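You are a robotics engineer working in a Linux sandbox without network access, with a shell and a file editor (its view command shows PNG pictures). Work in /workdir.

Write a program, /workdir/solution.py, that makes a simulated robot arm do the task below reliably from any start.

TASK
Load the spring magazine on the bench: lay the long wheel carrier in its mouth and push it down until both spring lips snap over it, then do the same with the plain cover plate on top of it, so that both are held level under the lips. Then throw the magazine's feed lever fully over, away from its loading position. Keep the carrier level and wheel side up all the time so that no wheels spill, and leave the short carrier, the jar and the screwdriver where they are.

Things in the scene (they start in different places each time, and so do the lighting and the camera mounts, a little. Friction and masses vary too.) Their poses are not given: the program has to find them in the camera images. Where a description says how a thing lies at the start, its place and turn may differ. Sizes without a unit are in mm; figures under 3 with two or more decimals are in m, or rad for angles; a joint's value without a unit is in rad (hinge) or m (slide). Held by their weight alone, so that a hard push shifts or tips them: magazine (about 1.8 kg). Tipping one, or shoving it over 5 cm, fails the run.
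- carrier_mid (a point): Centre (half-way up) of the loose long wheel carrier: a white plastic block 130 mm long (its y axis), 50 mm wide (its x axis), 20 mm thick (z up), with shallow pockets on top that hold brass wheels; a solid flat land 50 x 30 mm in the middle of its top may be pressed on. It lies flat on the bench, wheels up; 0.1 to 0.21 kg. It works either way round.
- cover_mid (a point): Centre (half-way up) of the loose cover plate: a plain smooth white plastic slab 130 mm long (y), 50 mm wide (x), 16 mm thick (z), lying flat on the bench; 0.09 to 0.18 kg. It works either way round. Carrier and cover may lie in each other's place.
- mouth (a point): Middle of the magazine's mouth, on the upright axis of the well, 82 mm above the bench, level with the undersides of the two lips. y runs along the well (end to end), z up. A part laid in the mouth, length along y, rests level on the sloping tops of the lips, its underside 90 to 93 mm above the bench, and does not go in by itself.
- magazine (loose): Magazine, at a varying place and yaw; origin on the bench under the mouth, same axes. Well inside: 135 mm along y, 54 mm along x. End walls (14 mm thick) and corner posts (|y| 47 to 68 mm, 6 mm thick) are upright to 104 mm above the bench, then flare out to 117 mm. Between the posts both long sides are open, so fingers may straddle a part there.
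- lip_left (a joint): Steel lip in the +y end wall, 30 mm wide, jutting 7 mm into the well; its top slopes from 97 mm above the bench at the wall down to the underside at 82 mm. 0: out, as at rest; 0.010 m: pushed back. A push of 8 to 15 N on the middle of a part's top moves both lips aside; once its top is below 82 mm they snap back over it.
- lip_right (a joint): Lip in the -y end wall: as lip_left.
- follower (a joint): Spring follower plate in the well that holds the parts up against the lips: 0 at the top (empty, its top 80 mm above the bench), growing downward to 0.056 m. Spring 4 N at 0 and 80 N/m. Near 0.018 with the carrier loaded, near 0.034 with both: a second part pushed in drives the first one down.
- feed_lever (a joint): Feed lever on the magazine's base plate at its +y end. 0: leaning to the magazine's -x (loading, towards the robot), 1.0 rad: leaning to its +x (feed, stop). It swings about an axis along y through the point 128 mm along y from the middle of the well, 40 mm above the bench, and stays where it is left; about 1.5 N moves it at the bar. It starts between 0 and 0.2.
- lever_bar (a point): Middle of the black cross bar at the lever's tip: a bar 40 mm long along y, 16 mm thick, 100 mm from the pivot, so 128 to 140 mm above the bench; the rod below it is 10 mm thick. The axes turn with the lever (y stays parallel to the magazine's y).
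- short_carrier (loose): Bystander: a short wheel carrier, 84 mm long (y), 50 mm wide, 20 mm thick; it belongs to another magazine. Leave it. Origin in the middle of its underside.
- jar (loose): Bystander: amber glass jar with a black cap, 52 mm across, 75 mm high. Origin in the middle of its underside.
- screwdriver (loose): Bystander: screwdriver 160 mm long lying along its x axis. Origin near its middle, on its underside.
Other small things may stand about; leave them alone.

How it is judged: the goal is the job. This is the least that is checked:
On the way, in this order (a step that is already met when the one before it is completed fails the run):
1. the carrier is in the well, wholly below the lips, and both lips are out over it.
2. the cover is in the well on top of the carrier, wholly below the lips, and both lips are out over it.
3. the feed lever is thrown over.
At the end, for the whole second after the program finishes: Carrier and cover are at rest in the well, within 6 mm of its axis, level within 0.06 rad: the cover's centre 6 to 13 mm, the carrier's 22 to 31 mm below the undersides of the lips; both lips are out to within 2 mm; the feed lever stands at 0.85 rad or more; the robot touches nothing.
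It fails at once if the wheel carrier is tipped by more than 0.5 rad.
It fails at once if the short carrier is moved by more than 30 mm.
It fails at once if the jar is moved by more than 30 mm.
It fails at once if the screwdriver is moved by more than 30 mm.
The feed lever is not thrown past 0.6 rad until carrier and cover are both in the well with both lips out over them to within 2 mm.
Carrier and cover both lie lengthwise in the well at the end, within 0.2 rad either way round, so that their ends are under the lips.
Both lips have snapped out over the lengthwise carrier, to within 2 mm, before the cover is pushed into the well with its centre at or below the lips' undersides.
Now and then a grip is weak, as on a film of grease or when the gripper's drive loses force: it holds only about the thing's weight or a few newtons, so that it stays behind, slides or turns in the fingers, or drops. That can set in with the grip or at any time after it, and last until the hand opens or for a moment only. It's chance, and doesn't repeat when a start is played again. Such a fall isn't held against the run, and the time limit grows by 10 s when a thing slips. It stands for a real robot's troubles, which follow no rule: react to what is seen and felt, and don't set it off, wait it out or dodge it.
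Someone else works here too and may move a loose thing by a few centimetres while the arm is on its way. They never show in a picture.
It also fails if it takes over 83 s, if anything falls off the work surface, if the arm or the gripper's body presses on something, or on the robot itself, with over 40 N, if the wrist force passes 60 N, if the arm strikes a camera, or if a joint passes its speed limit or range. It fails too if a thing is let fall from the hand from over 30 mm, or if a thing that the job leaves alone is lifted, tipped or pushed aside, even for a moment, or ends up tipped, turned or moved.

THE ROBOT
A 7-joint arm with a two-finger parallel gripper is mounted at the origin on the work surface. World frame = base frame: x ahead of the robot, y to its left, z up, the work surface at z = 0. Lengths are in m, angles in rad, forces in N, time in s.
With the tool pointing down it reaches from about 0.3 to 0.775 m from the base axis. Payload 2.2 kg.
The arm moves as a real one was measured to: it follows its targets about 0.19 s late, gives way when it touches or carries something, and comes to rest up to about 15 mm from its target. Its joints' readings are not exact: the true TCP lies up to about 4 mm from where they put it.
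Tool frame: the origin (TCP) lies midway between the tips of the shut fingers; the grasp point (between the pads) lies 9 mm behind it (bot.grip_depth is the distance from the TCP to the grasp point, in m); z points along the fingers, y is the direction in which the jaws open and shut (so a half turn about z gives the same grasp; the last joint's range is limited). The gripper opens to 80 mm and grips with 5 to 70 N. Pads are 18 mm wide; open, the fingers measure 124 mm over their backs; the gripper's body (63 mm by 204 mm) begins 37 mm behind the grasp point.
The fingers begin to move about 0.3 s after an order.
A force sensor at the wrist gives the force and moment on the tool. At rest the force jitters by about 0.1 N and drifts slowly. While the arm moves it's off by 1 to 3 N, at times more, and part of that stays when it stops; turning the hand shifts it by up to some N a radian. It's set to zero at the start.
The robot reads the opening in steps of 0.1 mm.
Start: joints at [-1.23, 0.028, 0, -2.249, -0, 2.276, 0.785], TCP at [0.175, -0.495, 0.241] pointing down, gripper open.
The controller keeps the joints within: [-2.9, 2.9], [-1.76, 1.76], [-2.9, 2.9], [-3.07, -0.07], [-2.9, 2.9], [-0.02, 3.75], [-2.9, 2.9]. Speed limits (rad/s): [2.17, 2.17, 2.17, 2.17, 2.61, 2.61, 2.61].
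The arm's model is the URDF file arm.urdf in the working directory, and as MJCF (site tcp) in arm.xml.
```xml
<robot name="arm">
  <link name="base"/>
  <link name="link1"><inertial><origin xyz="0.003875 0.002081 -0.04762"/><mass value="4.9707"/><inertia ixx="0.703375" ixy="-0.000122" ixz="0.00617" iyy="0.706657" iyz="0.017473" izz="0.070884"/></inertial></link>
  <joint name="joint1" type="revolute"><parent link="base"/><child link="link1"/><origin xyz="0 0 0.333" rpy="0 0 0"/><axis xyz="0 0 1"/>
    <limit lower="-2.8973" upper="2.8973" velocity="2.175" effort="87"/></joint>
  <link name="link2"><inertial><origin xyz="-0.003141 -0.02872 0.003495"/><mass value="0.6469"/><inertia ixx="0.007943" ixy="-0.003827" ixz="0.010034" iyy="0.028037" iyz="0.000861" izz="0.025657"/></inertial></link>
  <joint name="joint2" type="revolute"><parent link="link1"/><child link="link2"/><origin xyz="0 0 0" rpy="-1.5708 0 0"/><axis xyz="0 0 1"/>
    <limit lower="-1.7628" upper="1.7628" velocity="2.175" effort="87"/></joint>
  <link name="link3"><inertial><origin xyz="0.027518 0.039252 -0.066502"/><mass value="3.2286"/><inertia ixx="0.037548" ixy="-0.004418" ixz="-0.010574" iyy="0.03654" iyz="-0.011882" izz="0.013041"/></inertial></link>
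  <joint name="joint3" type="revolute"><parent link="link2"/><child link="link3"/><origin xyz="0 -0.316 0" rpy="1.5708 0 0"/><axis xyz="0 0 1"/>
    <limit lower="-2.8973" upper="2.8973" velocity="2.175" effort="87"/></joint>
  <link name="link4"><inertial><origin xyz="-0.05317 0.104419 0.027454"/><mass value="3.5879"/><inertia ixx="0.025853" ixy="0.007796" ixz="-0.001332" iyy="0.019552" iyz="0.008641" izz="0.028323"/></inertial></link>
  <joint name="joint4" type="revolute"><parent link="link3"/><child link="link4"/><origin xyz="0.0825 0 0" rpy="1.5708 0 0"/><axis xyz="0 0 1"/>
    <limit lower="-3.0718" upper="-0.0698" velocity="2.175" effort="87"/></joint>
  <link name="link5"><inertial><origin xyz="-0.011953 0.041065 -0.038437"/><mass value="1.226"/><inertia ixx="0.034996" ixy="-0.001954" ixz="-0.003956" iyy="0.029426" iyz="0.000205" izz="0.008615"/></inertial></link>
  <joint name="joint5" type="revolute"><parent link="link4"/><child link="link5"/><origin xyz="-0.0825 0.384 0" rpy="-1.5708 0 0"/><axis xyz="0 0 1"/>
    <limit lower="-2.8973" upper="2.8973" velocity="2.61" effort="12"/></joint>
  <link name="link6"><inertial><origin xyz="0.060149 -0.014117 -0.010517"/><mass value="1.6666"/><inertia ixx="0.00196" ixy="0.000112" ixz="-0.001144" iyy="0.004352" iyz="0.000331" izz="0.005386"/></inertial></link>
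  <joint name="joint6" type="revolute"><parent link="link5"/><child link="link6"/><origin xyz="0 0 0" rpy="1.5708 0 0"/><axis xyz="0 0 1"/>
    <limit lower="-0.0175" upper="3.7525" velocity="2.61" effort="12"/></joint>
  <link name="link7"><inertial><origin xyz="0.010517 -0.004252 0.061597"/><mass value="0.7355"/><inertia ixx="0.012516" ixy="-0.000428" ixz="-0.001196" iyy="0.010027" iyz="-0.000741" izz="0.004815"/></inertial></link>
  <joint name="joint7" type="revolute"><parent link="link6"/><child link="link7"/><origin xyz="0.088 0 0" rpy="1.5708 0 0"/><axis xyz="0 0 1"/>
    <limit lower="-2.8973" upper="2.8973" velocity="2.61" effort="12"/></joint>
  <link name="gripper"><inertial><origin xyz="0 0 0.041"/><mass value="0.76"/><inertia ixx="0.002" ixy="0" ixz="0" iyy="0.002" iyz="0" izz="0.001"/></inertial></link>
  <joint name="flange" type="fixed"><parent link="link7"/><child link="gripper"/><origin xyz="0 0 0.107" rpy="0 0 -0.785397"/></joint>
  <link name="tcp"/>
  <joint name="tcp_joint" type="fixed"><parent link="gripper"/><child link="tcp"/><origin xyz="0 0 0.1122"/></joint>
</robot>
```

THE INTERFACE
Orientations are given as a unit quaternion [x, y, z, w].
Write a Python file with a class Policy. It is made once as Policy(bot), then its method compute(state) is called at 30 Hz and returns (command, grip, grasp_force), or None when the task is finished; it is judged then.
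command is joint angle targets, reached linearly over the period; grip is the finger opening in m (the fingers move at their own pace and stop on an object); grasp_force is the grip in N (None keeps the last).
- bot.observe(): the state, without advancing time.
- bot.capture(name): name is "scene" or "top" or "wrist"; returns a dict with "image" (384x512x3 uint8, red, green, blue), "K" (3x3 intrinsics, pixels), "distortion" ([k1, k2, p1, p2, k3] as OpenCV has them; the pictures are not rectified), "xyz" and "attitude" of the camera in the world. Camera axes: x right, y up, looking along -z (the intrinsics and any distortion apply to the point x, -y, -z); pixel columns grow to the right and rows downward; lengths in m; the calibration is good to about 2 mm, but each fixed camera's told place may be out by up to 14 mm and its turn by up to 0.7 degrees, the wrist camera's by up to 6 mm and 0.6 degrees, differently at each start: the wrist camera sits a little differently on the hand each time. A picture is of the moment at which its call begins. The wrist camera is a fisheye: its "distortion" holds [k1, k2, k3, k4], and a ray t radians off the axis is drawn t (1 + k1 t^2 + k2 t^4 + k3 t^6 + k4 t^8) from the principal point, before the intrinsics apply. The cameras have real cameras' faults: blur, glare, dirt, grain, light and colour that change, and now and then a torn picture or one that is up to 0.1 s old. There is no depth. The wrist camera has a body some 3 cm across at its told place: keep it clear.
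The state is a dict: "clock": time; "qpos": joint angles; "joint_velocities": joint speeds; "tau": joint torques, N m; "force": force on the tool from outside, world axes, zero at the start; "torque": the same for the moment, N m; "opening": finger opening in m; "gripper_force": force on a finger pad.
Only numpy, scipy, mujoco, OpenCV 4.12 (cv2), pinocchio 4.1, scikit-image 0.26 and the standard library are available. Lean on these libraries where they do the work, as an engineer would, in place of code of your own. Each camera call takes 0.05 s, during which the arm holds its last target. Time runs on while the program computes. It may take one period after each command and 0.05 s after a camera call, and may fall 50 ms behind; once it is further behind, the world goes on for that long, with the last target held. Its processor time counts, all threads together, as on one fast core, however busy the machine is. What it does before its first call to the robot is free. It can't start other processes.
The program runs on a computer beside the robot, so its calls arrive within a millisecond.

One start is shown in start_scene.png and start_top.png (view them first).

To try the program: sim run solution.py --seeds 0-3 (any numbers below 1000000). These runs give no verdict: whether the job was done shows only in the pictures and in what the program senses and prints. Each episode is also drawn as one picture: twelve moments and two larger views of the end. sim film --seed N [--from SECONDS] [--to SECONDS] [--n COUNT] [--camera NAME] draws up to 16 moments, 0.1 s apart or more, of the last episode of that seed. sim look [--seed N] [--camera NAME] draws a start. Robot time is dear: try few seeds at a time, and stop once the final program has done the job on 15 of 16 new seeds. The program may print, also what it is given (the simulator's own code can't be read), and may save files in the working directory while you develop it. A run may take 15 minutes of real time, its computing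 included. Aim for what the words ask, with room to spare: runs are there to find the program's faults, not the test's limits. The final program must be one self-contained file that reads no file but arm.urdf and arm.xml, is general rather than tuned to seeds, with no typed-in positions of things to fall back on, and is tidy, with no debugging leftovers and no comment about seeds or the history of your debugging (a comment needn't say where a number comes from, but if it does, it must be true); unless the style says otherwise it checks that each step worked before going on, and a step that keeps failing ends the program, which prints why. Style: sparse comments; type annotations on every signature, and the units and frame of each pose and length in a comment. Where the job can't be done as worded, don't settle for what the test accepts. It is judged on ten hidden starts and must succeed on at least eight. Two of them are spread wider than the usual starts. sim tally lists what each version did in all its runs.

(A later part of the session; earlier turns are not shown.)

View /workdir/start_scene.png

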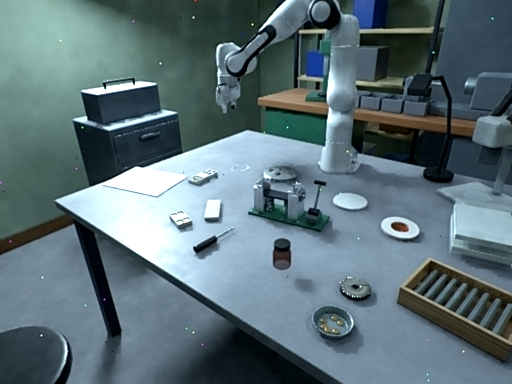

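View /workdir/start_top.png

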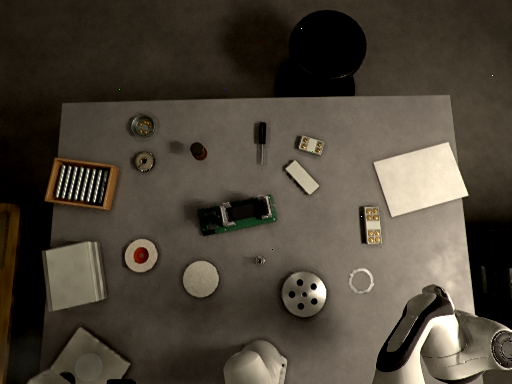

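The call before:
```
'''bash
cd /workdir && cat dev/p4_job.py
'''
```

```text
# ---------------------------------------------------------------- job

CRUISE = 0.165  # TCP height in the world at which a held part clears the lever
STRADDLE = 0.068  # finger opening around a part
LEVER_OPENING = 0.044  # finger opening around the lever's bar
FINGER_GAP = 0.004  # from the fingertips down to a gripped part's underside
PUSH_TO = LIP_UNDERSIDE - 0.010  # TCP height in the magazine frame at the end of a push
SURVEYS = [(0.45, -0.15, 0.36), (0.42, -0.32, 0.25), (0.5, -0.1, 0.25), (0.45, 0.2, 0.33)]  # TCP, world


def stance_at(frame: Array, point: Sequence[float]) -> Array:
    """Upright stance at a point of a frame, with the camera towards that frame's +y."""
    return np.r_[transform(frame, point), yaw_of(frame) + np.pi / 2, 0.0]


def at_height(stance: Array, z: float) -> Array:
    return np.r_[stance[:2], z, stance[3:]]


def gap_to(stance: Array, points: Array, centre: Sequence[float], half: Sequence[float]) -> float:
    """Least level distance from world points to a rectangle in the tool frame of an upright stance."""
    cos, sin = np.cos(stance[3]), np.sin(stance[3])
    local = (points[:, :2] - stance[:2]) @ [[cos, sin], [sin, -cos]]
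    return float(np.linalg.norm((np.abs(local - centre) - half).clip(0), axis=1).min(initial=np.inf))


def is_on_bench(pose: Array) -> bool:
    """Whether a part's pose in the world is down on the bench."""
    return bool(pose[2, 3] < 0.06)


def is_seated(local: Array) -> bool:
    """Whether a part's pose in the magazine frame is lengthwise within the well's walls."""
    return bool(np.abs(local[:2, 3]).max() < 0.008 and abs(np.sin(yaw_of(local))) < 0.08
                and (tilt_of(local) < 0.13 or local[2, 3] < 0.097))


class Policy:
    def __init__(self, bot: Any) -> None:
        self.bot = bot
        self.arm = Arm(bot.observe())
        self.mount = np.eye(4)  # wrist camera's pose in the tool frame, once calibrated
        self.magazine: Array | None = None  # pose in the world
        self.well_offset = 0.0  # where the well is seen, less where its base plate is, along the magazine's x
        self.sightings: dict[str, Array | None] = {}  # parts' last known poses in the world
        self.steps = self.job()

    def compute(self, state: dict) -> tuple[Array, float, float] | None:
        self.arm.state = state
        try:
            next(self.steps)
            return self.arm.command(), self.arm.grip, self.arm.grip_force
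        except StopIteration:
            self.report("done")
        except Failure as failure:
            self.report(f"giving up: {failure}")
        return None

    def report(self, message: str) -> None:
        print(f"{self.arm.state['clock']:5.1f} s  {message}")

    def job(self) -> Steps:
        yield from self.survey_bench()
        for part in (CARRIER, COVER):
            yield from self.load(part)
        yield from self.throw_lever()

    # -------- seeing

    def shoot(self, name: str) -> dict:
        """The median of three pictures, which drops a torn one and some of the grain."""
        first = self.bot.capture(name)["image"]
        self.arm.state = self.bot.observe()
        shot = dict(self.bot.capture(name))
        low, high = np.minimum(first, shot["image"]), np.maximum(first, shot["image"])
        shot["image"] = np.clip(self.bot.capture(name)["image"], low, high)
        return shot

    def view_of(self, shot: dict, holding: bool = False) -> View:
        tool = self.arm.tool
        return View(shot, tool @ self.mount, tool, hand_boxes(self.arm.state["opening"], holding))

    def look_from(self, stance: Array) -> Steps:
        yield from self.arm.move(stance)
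        yield from self.arm.settle(0.005)
        return self.view_of(self.shoot("wrist"))

    def calibrate(self, shots: list[dict]) -> None:
        """Find where the camera sits on the hand from the pads, seen against changing backgrounds."""
        shot = dict(shots[-1], image=np.mean([s["image"] for s in shots], axis=0, dtype=np.float32))
        told = np.linalg.inv(self.arm.tool) @ camera_pose(shot)
        view = View(shot, told)
        guesses = [view.search(PADS, UPRIGHT @ make_pose((0, 0, z)), 0.009, np.zeros(1), 0.0005)[0]
                   for z in (-0.004, 0, 0.004)]
        fit = max((view.refine(PADS, guess, (0.003, 0.003, 0.003, 0, 0, 0.006)) for guess in guesses),
                  key=lambda f: f.support)
        if fit.support > 0.65 and np.linalg.norm(fit.pose[:3, 3]) < 0.01:
            self.mount = UPRIGHT @ np.linalg.inv(fit.pose) @ told
        else:
            self.mount = told
            self.report("the pads are unclear: using the camera's told place")

    def spot_magazine(self, view: View) -> Array | None:
        """Rough pose in the world from a wide view; the lever loads towards the robot."""
        guess, = view.search(MAGAZINE, make_pose((0.52, 0, 0)), 0.48, np.arange(-1.3, 1.31, 0.06), 0.004)
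        fit = view.refine(MAGAZINE, guess, (0.01, 0.01, 0, 0, 0, 0.1))
        return fit.pose if fit.support > 0.55 else None

    def track_magazine(self, view: View, slack: float = 0.0) -> bool:
        """Update the magazine's pose from a close view, if that shifts the well's ends by over `slack`."""
        around = make_pose((*self.magazine[:2, 3], 0), (0, 0, yaw_of(self.magazine)))
        freedom = (0.01, 0.01, 0.0004, 0, 0, 0.1)
        fit = view.refine(MAGAZINE, around, freedom)
        if fit.support < 0.75 or fit.seen[3] < 12:
            guess, = view.search(MAGAZINE, around, 0.07, np.arange(-0.4, 0.41, 0.04), 0.002)
            fit = max(fit, view.refine(MAGAZINE, guess, freedom), key=lambda f: f.seen.sum() + 2 * f.seen[3])
        if fit.support < 0.5 or fit.seen[3] < 6:
            return False
        pose, ends = fit.pose @ make_pose((self.well_offset, 0, 0)), [(0, -0.065, 0), (0, 0.065, 0)]
        if np.linalg.norm((transform(pose, ends) - transform(self.magazine, ends))[:, :2], axis=1).max() >= slack:
            self.magazine = pose
        return True

    def inspect_magazine(self) -> Steps:
        """A close view of the whole magazine, with its pose brought up to date."""
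        for x, y, z in ((0, 0, CRUISE), (-0.02, -0.02, 0.22), (0.04, 0.03, 0.22)):
            view = yield from self.look_from(stance_at(self.magazine, (x, y, z)))
            if self.track_magazine(view):
                return view
        raise Failure("the magazine cannot be made out")

    def spot_part(self, view: View, part: Part, centre: Array, reach: float) -> Array | None:
        """Pose in the world of a part lying on the bench within `reach` of a world xy."""
        around = make_pose((*centre[:2], part.thickness))
        wide = reach > 0.1
        best, best_support = None, part.least_support
        for guess in view.search(part.sketch, around, reach, np.arange(0, np.pi, 0.065),
                                 0.0025 if wide else 0.0015, count=8 if wide else 2):
            fit = view.refine(part.face, guess, (0.01, 0.01, 0, 0, 0, 0.1))
            if fit.support > best_support and view.likeness(part, fit.pose) > 1:
                best, best_support = fit.pose, fit.support
            if best_support > 0.9:
                break
        return best

    def track_part(self, view: View, part: Part, pose: Array) -> Array:
        """Update the world pose of a part on the bench from a close view; it may have been moved."""
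        freedom = (0.01, 0.01, 0.002, 0, 0, 0.1)
        fit = view.refine(part.face, pose, freedom)
        if fit.support < 0.75 or fit.seen[2:4].max() < 5:
            spotted = self.spot_part(view, part, pose[:2, 3], 0.07)
            if spotted is None:
                raise Setback(f"the {part.name} is not where it was seen")
            fit = view.refine(part.face, spotted, freedom)
        pose = fit.pose.copy()
        pose[2, 3] = np.clip(pose[2, 3], part.thickness - 0.002, part.thickness + 0.002)
        return pose

    def spot_neighbours(self, view: View, pose: Array) -> Array:
        """World points on the outlines of white blocks that lie beside a part's world pose."""
        fits = [view.refine(NEIGHBOUR, guess, (0.005, 0.005, 0, 0, 0, 0.1), ranges=(3, 2))
                for guess in view.search(NEIGHBOUR, pose, 0.11, np.arange(0, np.pi, 0.09), 0.002, count=10)
                if abs((np.linalg.inv(pose) @ guess)[0, 3]) > 0.04]
        blocks = []
        for fit in sorted(fits, key=lambda f: -f.support):
            if fit.support > 0.75 and all(np.linalg.norm((fit.pose - block)[:2, 3]) > 0.033 for block in blocks):
                blocks.append(fit.pose)
        return np.reshape([transform(block, NEIGHBOUR.points) for block in blocks], (-1, 3))

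    def spot_in_magazine(self, view: View, part: Part) -> Array | None:
        """Pose in the world of a part that lies in or on the magazine, level or not."""
        resting = RESTING_UNDERSIDE + part.thickness
        best, best_merit = None, 0.0
        for z, pitch in ((resting, 0), (LIP_UNDERSIDE, 0), (resting + 0.025, 0),
                         (resting, -0.16), (resting, 0.16), (resting + 0.008, -0.3), (resting + 0.008, 0.3)):
            around = self.magazine @ make_pose((0, 0, z), (pitch, 0, 0))
            guess, = view.search(part.sketch, around, 0.045, np.arange(-0.4, 0.41, 0.05), 0.0015)
            for start in (around, guess):
                fit = view.refine(part.face, start, (0.005, 0.005, 0.01, 0.05, 0.02, 0.05), ranges=(5, 3, 2, 1.5))
                likeness = view.likeness(part, fit.pose)
                if fit.support < part.least_support or likeness < 1:
                    continue
                if fit.support > 0.85 and likeness > 3.5 and is_seated(np.linalg.inv(self.magazine) @ fit.pose):
                    return fit.pose
                merit = fit.support + 0.15 * np.log(likeness)
                if merit > best_merit:
                    best, best_merit = fit.pose, merit
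        return best

    def spot_in_hand(self, view: View, part: Part, expected: Array) -> Array:
        """Pose of the held part in the tool frame: as expected, unless it is seen to have slid or turned."""
        around = view.tool @ expected
        freedom, ranges = (0.0005, 0.01, 0.005, 0.1, 0, 0.003), (6, 4, 2, 1.5)
        fit = view.refine(part.face, around, freedom, ranges)
        if fit.support < part.least_support + 0.1 or fit.seen[3:].sum() < 5:
            for pitch in (0, -0.2, 0.2):
                guess, = view.search(part.sketch, around @ make_pose((0, 0, 0), (pitch, 0, 0)), 0.04, np.zeros(1), 0.001)
                other = view.refine(part.face, guess, freedom, ranges)
                if other.support > fit.support + 0.1:
                    fit = other
        slip = np.linalg.inv(around) @ fit.pose
        credible = fit.support > part.least_support + 0.08 and abs(slip[0, 3]) < 0.002 and slip[2, 3] < 0.005
        if credible and (abs(slip[1, 3]) > 0.003 or slip[2, 3] < -0.006 or tilt_of(slip) > 0.08):
            return expected @ slip
        return expected

    def is_latched(self, view: View, part: Part) -> bool:
        """Whether the part is seen level in the well, with its top up against the lips."""
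        fit = view.refine(LATCHED_FACE, self.magazine @ make_pose((0, 0, LIP_UNDERSIDE)),
                          (0.004, 0, 0.005, 0.05, 0, 0.03), ranges=(6, 3, 2, 1.5))
        local = np.linalg.inv(self.magazine) @ fit.pose
        return bool(fit.support > 0.6 and abs(local[2, 3] - LIP_UNDERSIDE) < 0.011
                    and tilt_of(local) < 0.09 and (view.likeness(CARRIER, fit.pose) > 1) == (part is CARRIER))

    def lever_angle(self, view: View) -> float | None:
        """The angle at which the black bar stands out most from both its flanks."""
        angles = np.arange(-0.15, 1.16, 0.01)
        patch = np.array([[(x, y, 0) for y in np.linspace(-16, 16, 9)] for x in (-11, -6, 0, 6, 11)]) * MM
        points = transform(self.magazine, np.vstack([patch.reshape(-1, 3) + bar_position(a) for a in angles]))
        light = view.sample(view.project(points).reshape(len(angles), -1, 2))[..., LIGHT].reshape(-1, 5, 9)
        contrast = np.median(light[:, [0, 4]].mean(1) - light[:, 1:4].mean(1), axis=1)
        return float(angles[contrast.argmax()]) if contrast.max() > 0.1 else None

    def survey_bench(self) -> Steps:
        """Find the magazine and both parts, and calibrate the wrist camera on the way."""
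        top = self.shoot("top")
        self.magazine = self.spot_magazine(View(top, camera_pose(top)))
        shots = [self.shoot("wrist")]
        for place in SURVEYS:
            yield from self.arm.move(np.r_[place, 0, 0])
            yield from self.arm.settle(0.005)
            shots.append(self.shoot("wrist"))
            self.calibrate(shots)
            view = self.view_of(shots[-1])
            if self.magazine is None:
                self.magazine = self.spot_magazine(view)
            for part in (CARRIER, COVER):
                if self.sightings.get(part.name) is None:
                    self.sightings[part.name] = self.spot_part(view, part, view.camera[:2, 3], 0.36)
            missing = [name for name, pose in {**self.sightings, "magazine": self.magazine}.items() if pose is None]
            if not missing:
                view = yield from self.inspect_magazine()
                fit = view.refine(FOLLOWER, self.magazine, (0.003, 0, 0, 0, 0, 0))
                if fit.support > 0.45:
                    self.well_offset = np.clip((np.linalg.inv(self.magazine) @ fit.pose)[0, 3], -0.003, 0.003)
                    self.magazine = self.magazine @ make_pose((self.well_offset, 0, 0))
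                return
        raise Failure(f"cannot find the {' or the '.join(missing)}")

    def find(self, part: Part) -> Steps:
        """Look for a part that has gone astray; returns its pose in the world."""
        pose = None
        if np.linalg.norm(self.arm.stance[:2] - self.magazine[:2, 3]) > 0.12:
            view = yield from self.look_from(at_height(self.arm.stance, 0.21))
            pose = self.spot_part(view, part, self.arm.stance[:2], 0.2)
        if pose is None:
            view = yield from self.inspect_magazine()
            pose = self.spot_in_magazine(view, part)
        beside = [transform(self.magazine, (x, y, 0.24)) for x, y in ((0, -0.18), (-0.12, -0.06), (0.1, -0.06))]
        for place in SURVEYS[:1] + beside + SURVEYS[1:]:
            if pose is None and np.linalg.norm(place[:2]) < 0.72:
                view = yield from self.look_from(np.r_[place, 0, 0])
                pose = self.spot_part(view, part, view.camera[:2, 3], 0.36)
        if pose is None:
            raise Failure(f"the {part.name} is lost")
        return pose

    # -------- handling

    def load(self, part: Part) -> Steps:
        pose = self.sightings[part.name]
        aims = deque([0.0, 0.024, -0.024])  # where to grip, along the part's y
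        for _ in range(6):
            try:
                if pose is None:
                    pose = yield from self.find(part)
                if not is_seated(np.linalg.inv(self.magazine) @ pose):
                    held = yield from self.pick(part, pose, aims[0])
                    pose = yield from self.lay(part, held)
                yield from self.push(part, pose)
                self.report(f"the {part.name} is under the lips")
                return
            except Setback as setback:
                self.report(str(setback))
                if isinstance(setback, Obstructed) and is_on_bench(pose):
                    aims.rotate(-1)
                else:
                    pose = None
                yield from self.withdraw()
        raise Failure(f"the {part.name} would not go in")

    def withdraw(self) -> Steps:
        arm = self.arm
        arm.press = 0.0
        if arm.grip < STRADDLE and arm.state["opening"] > PART_WIDTH - 0.006:
            arm.grip = STRADDLE
            yield from arm.wait(0.6)
        yield from arm.move(np.r_[arm.stance[:2], max(CRUISE, arm.stance[2]), arm.stance[3], 0])
        arm.grip = STRADDLE

    def descend(self, goal: Array, speed: float, limit: float) -> Steps:
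        """Move unless the force changes by more than `limit`; returns whether the goal was reached."""
        arm = self.arm
        bias = arm.force
        for action in (arm.move(goal, speed), arm.settle(0.002, 0.5)):
            for _ in action:
                if np.linalg.norm(arm.force - bias) > limit:
                    arm.halt()
                    return False
                yield
        return True

    def clearance(self, stance: Array) -> float:
        """Level gap between the magazine and the hand's body, wrist and camera, low over the bench."""
        outline = [(x, y, 0) for x in np.linspace(-0.04, 0.04, 9) for y in np.linspace(-0.1, 0.1, 21)]
        outline += [(x, y, 0) for x in np.linspace(-0.06, 0.02, 9) for y in (0.11, 0.13, 0.15)]
        points = transform(self.magazine, outline)
        return min(gap_to(stance, points, (0, 0), (0.032, 0.102)), gap_to(stance, points, (0, 0), (0, 0)) - 0.05,
                   gap_to(stance, points, self.mount[:2, 3], (0, 0)) - 0.022)

    def plan_grasp(self, part: Part, pose: Array, aim: float, neighbours: Array) -> Array:
        """The stance nearest to `aim` along the part's y that is clear of the magazine and of world points."""
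        bearing = np.arctan2(pose[1, 3], pose[0, 3])
        options = []
        for shift in np.arange(-0.04, 0.041, 0.004):
            point = transform(pose, (0, shift, FINGER_GAP - part.thickness))
            for yaw in yaw_of(pose) + np.pi * np.arange(-1.5, 2):
                if abs(np.pi / 4 + bearing - yaw) > 2.7:  # the last joint's angle
                    continue
                stance = np.r_[point, yaw, 0]
                hand_gap = self.clearance(stance) if is_on_bench(pose) else np.inf
                finger_gap = gap_to(stance, neighbours, (0, 0), (0.011, STRADDLE / 2 + 0.014))
                cost = (abs(shift - aim) + 2 * max(0.0, 0.015 - hand_gap) + 12 * max(0.0, 0.003 - finger_gap)
                        + 0.001 * abs(yaw - self.arm.stance[3]))
                if hand_gap > 0.005:
                    options.append((cost, stance))
        if not options:
            raise Failure(f"the {part.name} lies too close to the magazine to be gripped")
        return min(options, key=lambda option: option[0])[1]

    def approach(self, part: Part, pose: Array, aim: float) -> Steps:
        """Come down over a part on the bench, looking on the way; returns its world pose and the grasp stance."""
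        neighbours = np.empty((0, 3))
        grasp, height = self.plan_grasp(part, pose, aim, neighbours), CRUISE
        for _ in range(6):
            view = yield from self.look_from(at_height(grasp, height))
            pose = self.track_part(view, part, pose)
            if height == CRUISE:
                neighbours = np.vstack([neighbours, self.spot_neighbours(view, pose)])
            previous, grasp = grasp, self.plan_grasp(part, pose, aim, neighbours)
            if np.linalg.norm(grasp[:2] - previous[:2]) + 0.05 * abs(grasp[3] - previous[3]) > 0.015:
                if height < CRUISE:
                    yield from self.arm.move(at_height(previous, CRUISE))
                height = CRUISE
            elif height == CRUISE:
                height = 0.05
            else:
                return pose, grasp
        raise Setback(f"the {part.name} does not keep still")

    def pick(self, part: Part, pose: Array, aim: float) -> Steps:
        """Grip and lift the part from a pose in the world; returns its pose in the tool frame."""
        arm = self.arm
        arm.grip = STRADDLE
        if is_on_bench(pose):
            pose, grasp = yield from self.approach(part, pose, aim)
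        else:
            grasp = self.plan_grasp(part, pose, 0.0, np.empty((0, 3)))
        if np.linalg.norm(arm.tool[:2, 3] - grasp[:2]) > 0.003 or abs(arm.stance[3] - grasp[3]) > 0.03:
            yield from arm.move(at_height(grasp, arm.stance[2]))
        reached = yield from self.descend(grasp, 0.06, 6)
        if not reached and arm.tool[2, 3] > grasp[2] + 0.005:
            raise Obstructed(f"the fingers met something on the way to the {part.name}")
        arm.grip = 0.0
        yield from arm.wait(0.5)
        for _ in range(15):
            if arm.state["gripper_force"] > 0.8 * arm.grip_force:
                break
            yield
        if abs(arm.state["opening"] - PART_WIDTH) > 0.004:
            raise Setback(f"the fingers missed the {part.name}")
        local = np.linalg.inv(arm.tool @ UPRIGHT) @ pose
        pitch = np.arcsin(local[2, 1] * np.sign(local[1, 1]))
        yield from self.carry(part, arm.move(at_height(grasp, CRUISE), 0.2))
        return UPRIGHT @ make_pose((0, local[1, 3], local[2, 3]), (pitch, 0, 0))

    def carry(self, part: Part, action: Steps) -> Steps:
        """Do an action for as long as the part stays in the fingers and is free to move."""
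        arm = self.arm
        bias = arm.force
        for _ in action:
            slipped = arm.state["opening"] < PART_WIDTH - 0.006
            if slipped or np.linalg.norm(arm.force - bias) > 18:
                arm.halt()
                raise Setback(f"the {part.name} {'slipped out of the fingers' if slipped else 'is caught'}")
            yield

    def lay(self, part: Part, held: Array) -> Steps:
        """Lay the part, `held` at a pose in the tool frame, in the mouth; returns its pose in the world."""
        arm = self.arm
        goal = stance_at(self.magazine, (0, 0, CRUISE))
        for _ in range(4):
            yield from self.carry(part, arm.move(at_height(goal, CRUISE)))
            yield from self.carry(part, arm.settle(0.003))
            shot = self.shoot("wrist")
            held = self.spot_in_hand(self.view_of(shot), part, held)
            if not self.track_magazine(self.view_of(shot, holding=True), slack=0.004):
                goal = stance_at(self.magazine, (0, -0.07, CRUISE))
                continue
            tool = self.magazine @ make_pose((0, 0, RESTING_UNDERSIDE + part.thickness)) @ np.linalg.inv(held)
            pitch = np.clip(-np.arcsin(tool[2, 0]), -0.2, 0.2)
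            goal = np.r_[tool[:3, 3], np.arctan2(tool[1, 0], tool[0, 0]) % (2 * np.pi), pitch]
            if np.linalg.norm(goal[:2] - arm.stance[:2]) < 0.012:
                break
        else:
            raise Failure("the magazine cannot be made out")
        yield from self.carry(part, arm.move(at_height(goal, goal[2] + 0.03)))
        yield from self.carry(part, arm.settle(0.0012, 0.7))
        yield from self.carry(part, self.ease_down(goal[2]))
        arm.grip = STRADDLE
        yield from arm.wait(0.55)
        view = yield from self.look_from(stance_at(self.magazine, (0, 0, CRUISE)))
        self.track_magazine(view)
        pose = self.spot_in_magazine(view, part)
        if pose is None or not is_seated(np.linalg.inv(self.magazine) @ pose):
            raise Setback(f"the {part.name} does not lie properly in the mouth")
        return pose

    def ease_down(self, z: float) -> Steps:
        """Sink until the part rests, near a TCP height in the world; step aside from a flare that catches it."""
        arm = self.arm
        bias, load, catches = arm.force, np.zeros(3), 0
        for _ in range(round(4 / DT)):
            load += 0.6 * (arm.force - bias - load)
            above = arm.tool[2, 3] - z
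            if above < -0.004 or (load[2] > 2.5 and (above < 0.007 or catches == 5)):
                break
            if load[2] > 3:
                arm.halt()
                aside = load[:2] / max(1.0, np.linalg.norm(load[:2]))
                yield from arm.move(arm.stance + np.r_[0.002 * aside, 0.004, 0, 0])
                yield from arm.settle(0.0008, 0.6)
                load, catches = np.zeros(3), catches + 1
            arm.stance = at_height(arm.stance, max(z - 0.007, arm.stance[2] - 0.025 * DT))
            yield
        arm.halt()

    def push(self, part: Part, pose: Array) -> Steps:
        """Press the middle of the part's top with shut fingers until it is well below the lips."""
        arm = self.arm
        start = stance_at(self.magazine, np.linalg.inv(self.magazine)[:3] @ pose[:, 3] + (0, 0, 0.012))
        bottom = self.magazine[2, 3] + PUSH_TO
        arm.grip = 0.0
        yield from arm.move(at_height(start, max(start[2], 0.125)))
        yield from arm.settle()
        for _ in range(30):
            if arm.state["opening"] < 0.003:
                break
            yield
        bias = arm.force
        depth_reached = False
        for _ in range(round(6 / DT)):
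            load = arm.force - bias
            depth_reached = arm.tool[2, 3] < bottom + 0.001
            if depth_reached or load[2] > 34 or np.linalg.norm(load[:2]) > 12:
                break
            arm.stance = at_height(start, max(bottom, arm.stance[2] - 0.035 * DT))
            arm.press = min(30.0, arm.press + (12 if arm.stance[2] == bottom else 3) * DT)
            yield
        yield from arm.wait(0.2 if depth_reached else 0)
        for _ in arm.move(at_height(start, 0.1)):
            arm.press = max(0.0, arm.press - 60 * DT)
            yield
        arm.press, arm.grip = 0.0, STRADDLE
        view = yield from self.inspect_magazine()
        if not depth_reached:
            raise Setback(f"the {part.name} stuck on the way down")
        if not self.is_latched(view, part):
            raise Setback(f"the lips do not hold the {part.name}")

    def throw_lever(self) -> Steps:
        self.arm.grip = LEVER_OPENING
        for attempt in range(5):
            view = yield from self.look_from(stance_at(self.magazine, (0, 0.03, 0.18 + 0.02 * (attempt // 2))))
            angle = self.lever_angle(view) if self.track_magazine(view) else None
            if angle is None:
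                continue
            if angle > 0.93:
                return
            if attempt < 4:
                yield from self.sweep_lever(angle, 1.025 + 0.02 * attempt)
        raise Failure("the lever is not seen fully over")

    def sweep_lever(self, start: float, end: float) -> Steps:
        """Straddle the bar and sweep it from one angle to another with the inside of one finger."""
        arm = self.arm
        lead = LEVER_OPENING / 2 - 0.008  # the TCP runs this far ahead of the bar that a pad pushes

        def stance(angle: float, ahead: float) -> Array:
            # The pad slides up the bar while it rises, so that friction helps instead of jamming it.
            overlap = np.interp(angle, (0, 0.5, 1), (0.016, 0.008, 0.008))
            return stance_at(self.magazine, bar_position(angle) + (ahead, 0, -overlap))

        yield from arm.move(at_height(stance(start, 0), CRUISE))
        yield from arm.settle(0.004)
        if (yield from self.descend(stance(start, 0), 0.08, 5)):
            bias, forward = arm.force, self.magazine[:3, 0]
            yield from arm.move(stance(start, lead - 0.002))
            resistance = 0.0
            for u in np.r_[np.linspace(0, 1, 70), np.ones(10)]:
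                angle = start + (end - start) * u * u * (3 - 2 * u)
                resistance += 0.4 * ((bias - arm.force) @ forward - resistance)
                if resistance > (2.3 if angle > 0.995 else 5.5):
                    break
                arm.stance = stance(angle, lead - 0.002 * (1 - u))
                yield
            arm.halt()
            yield from arm.move(arm.stance - np.r_[forward * 0.007, 0, 0])
        yield from arm.move(at_height(arm.stance, CRUISE + 0.005))
```

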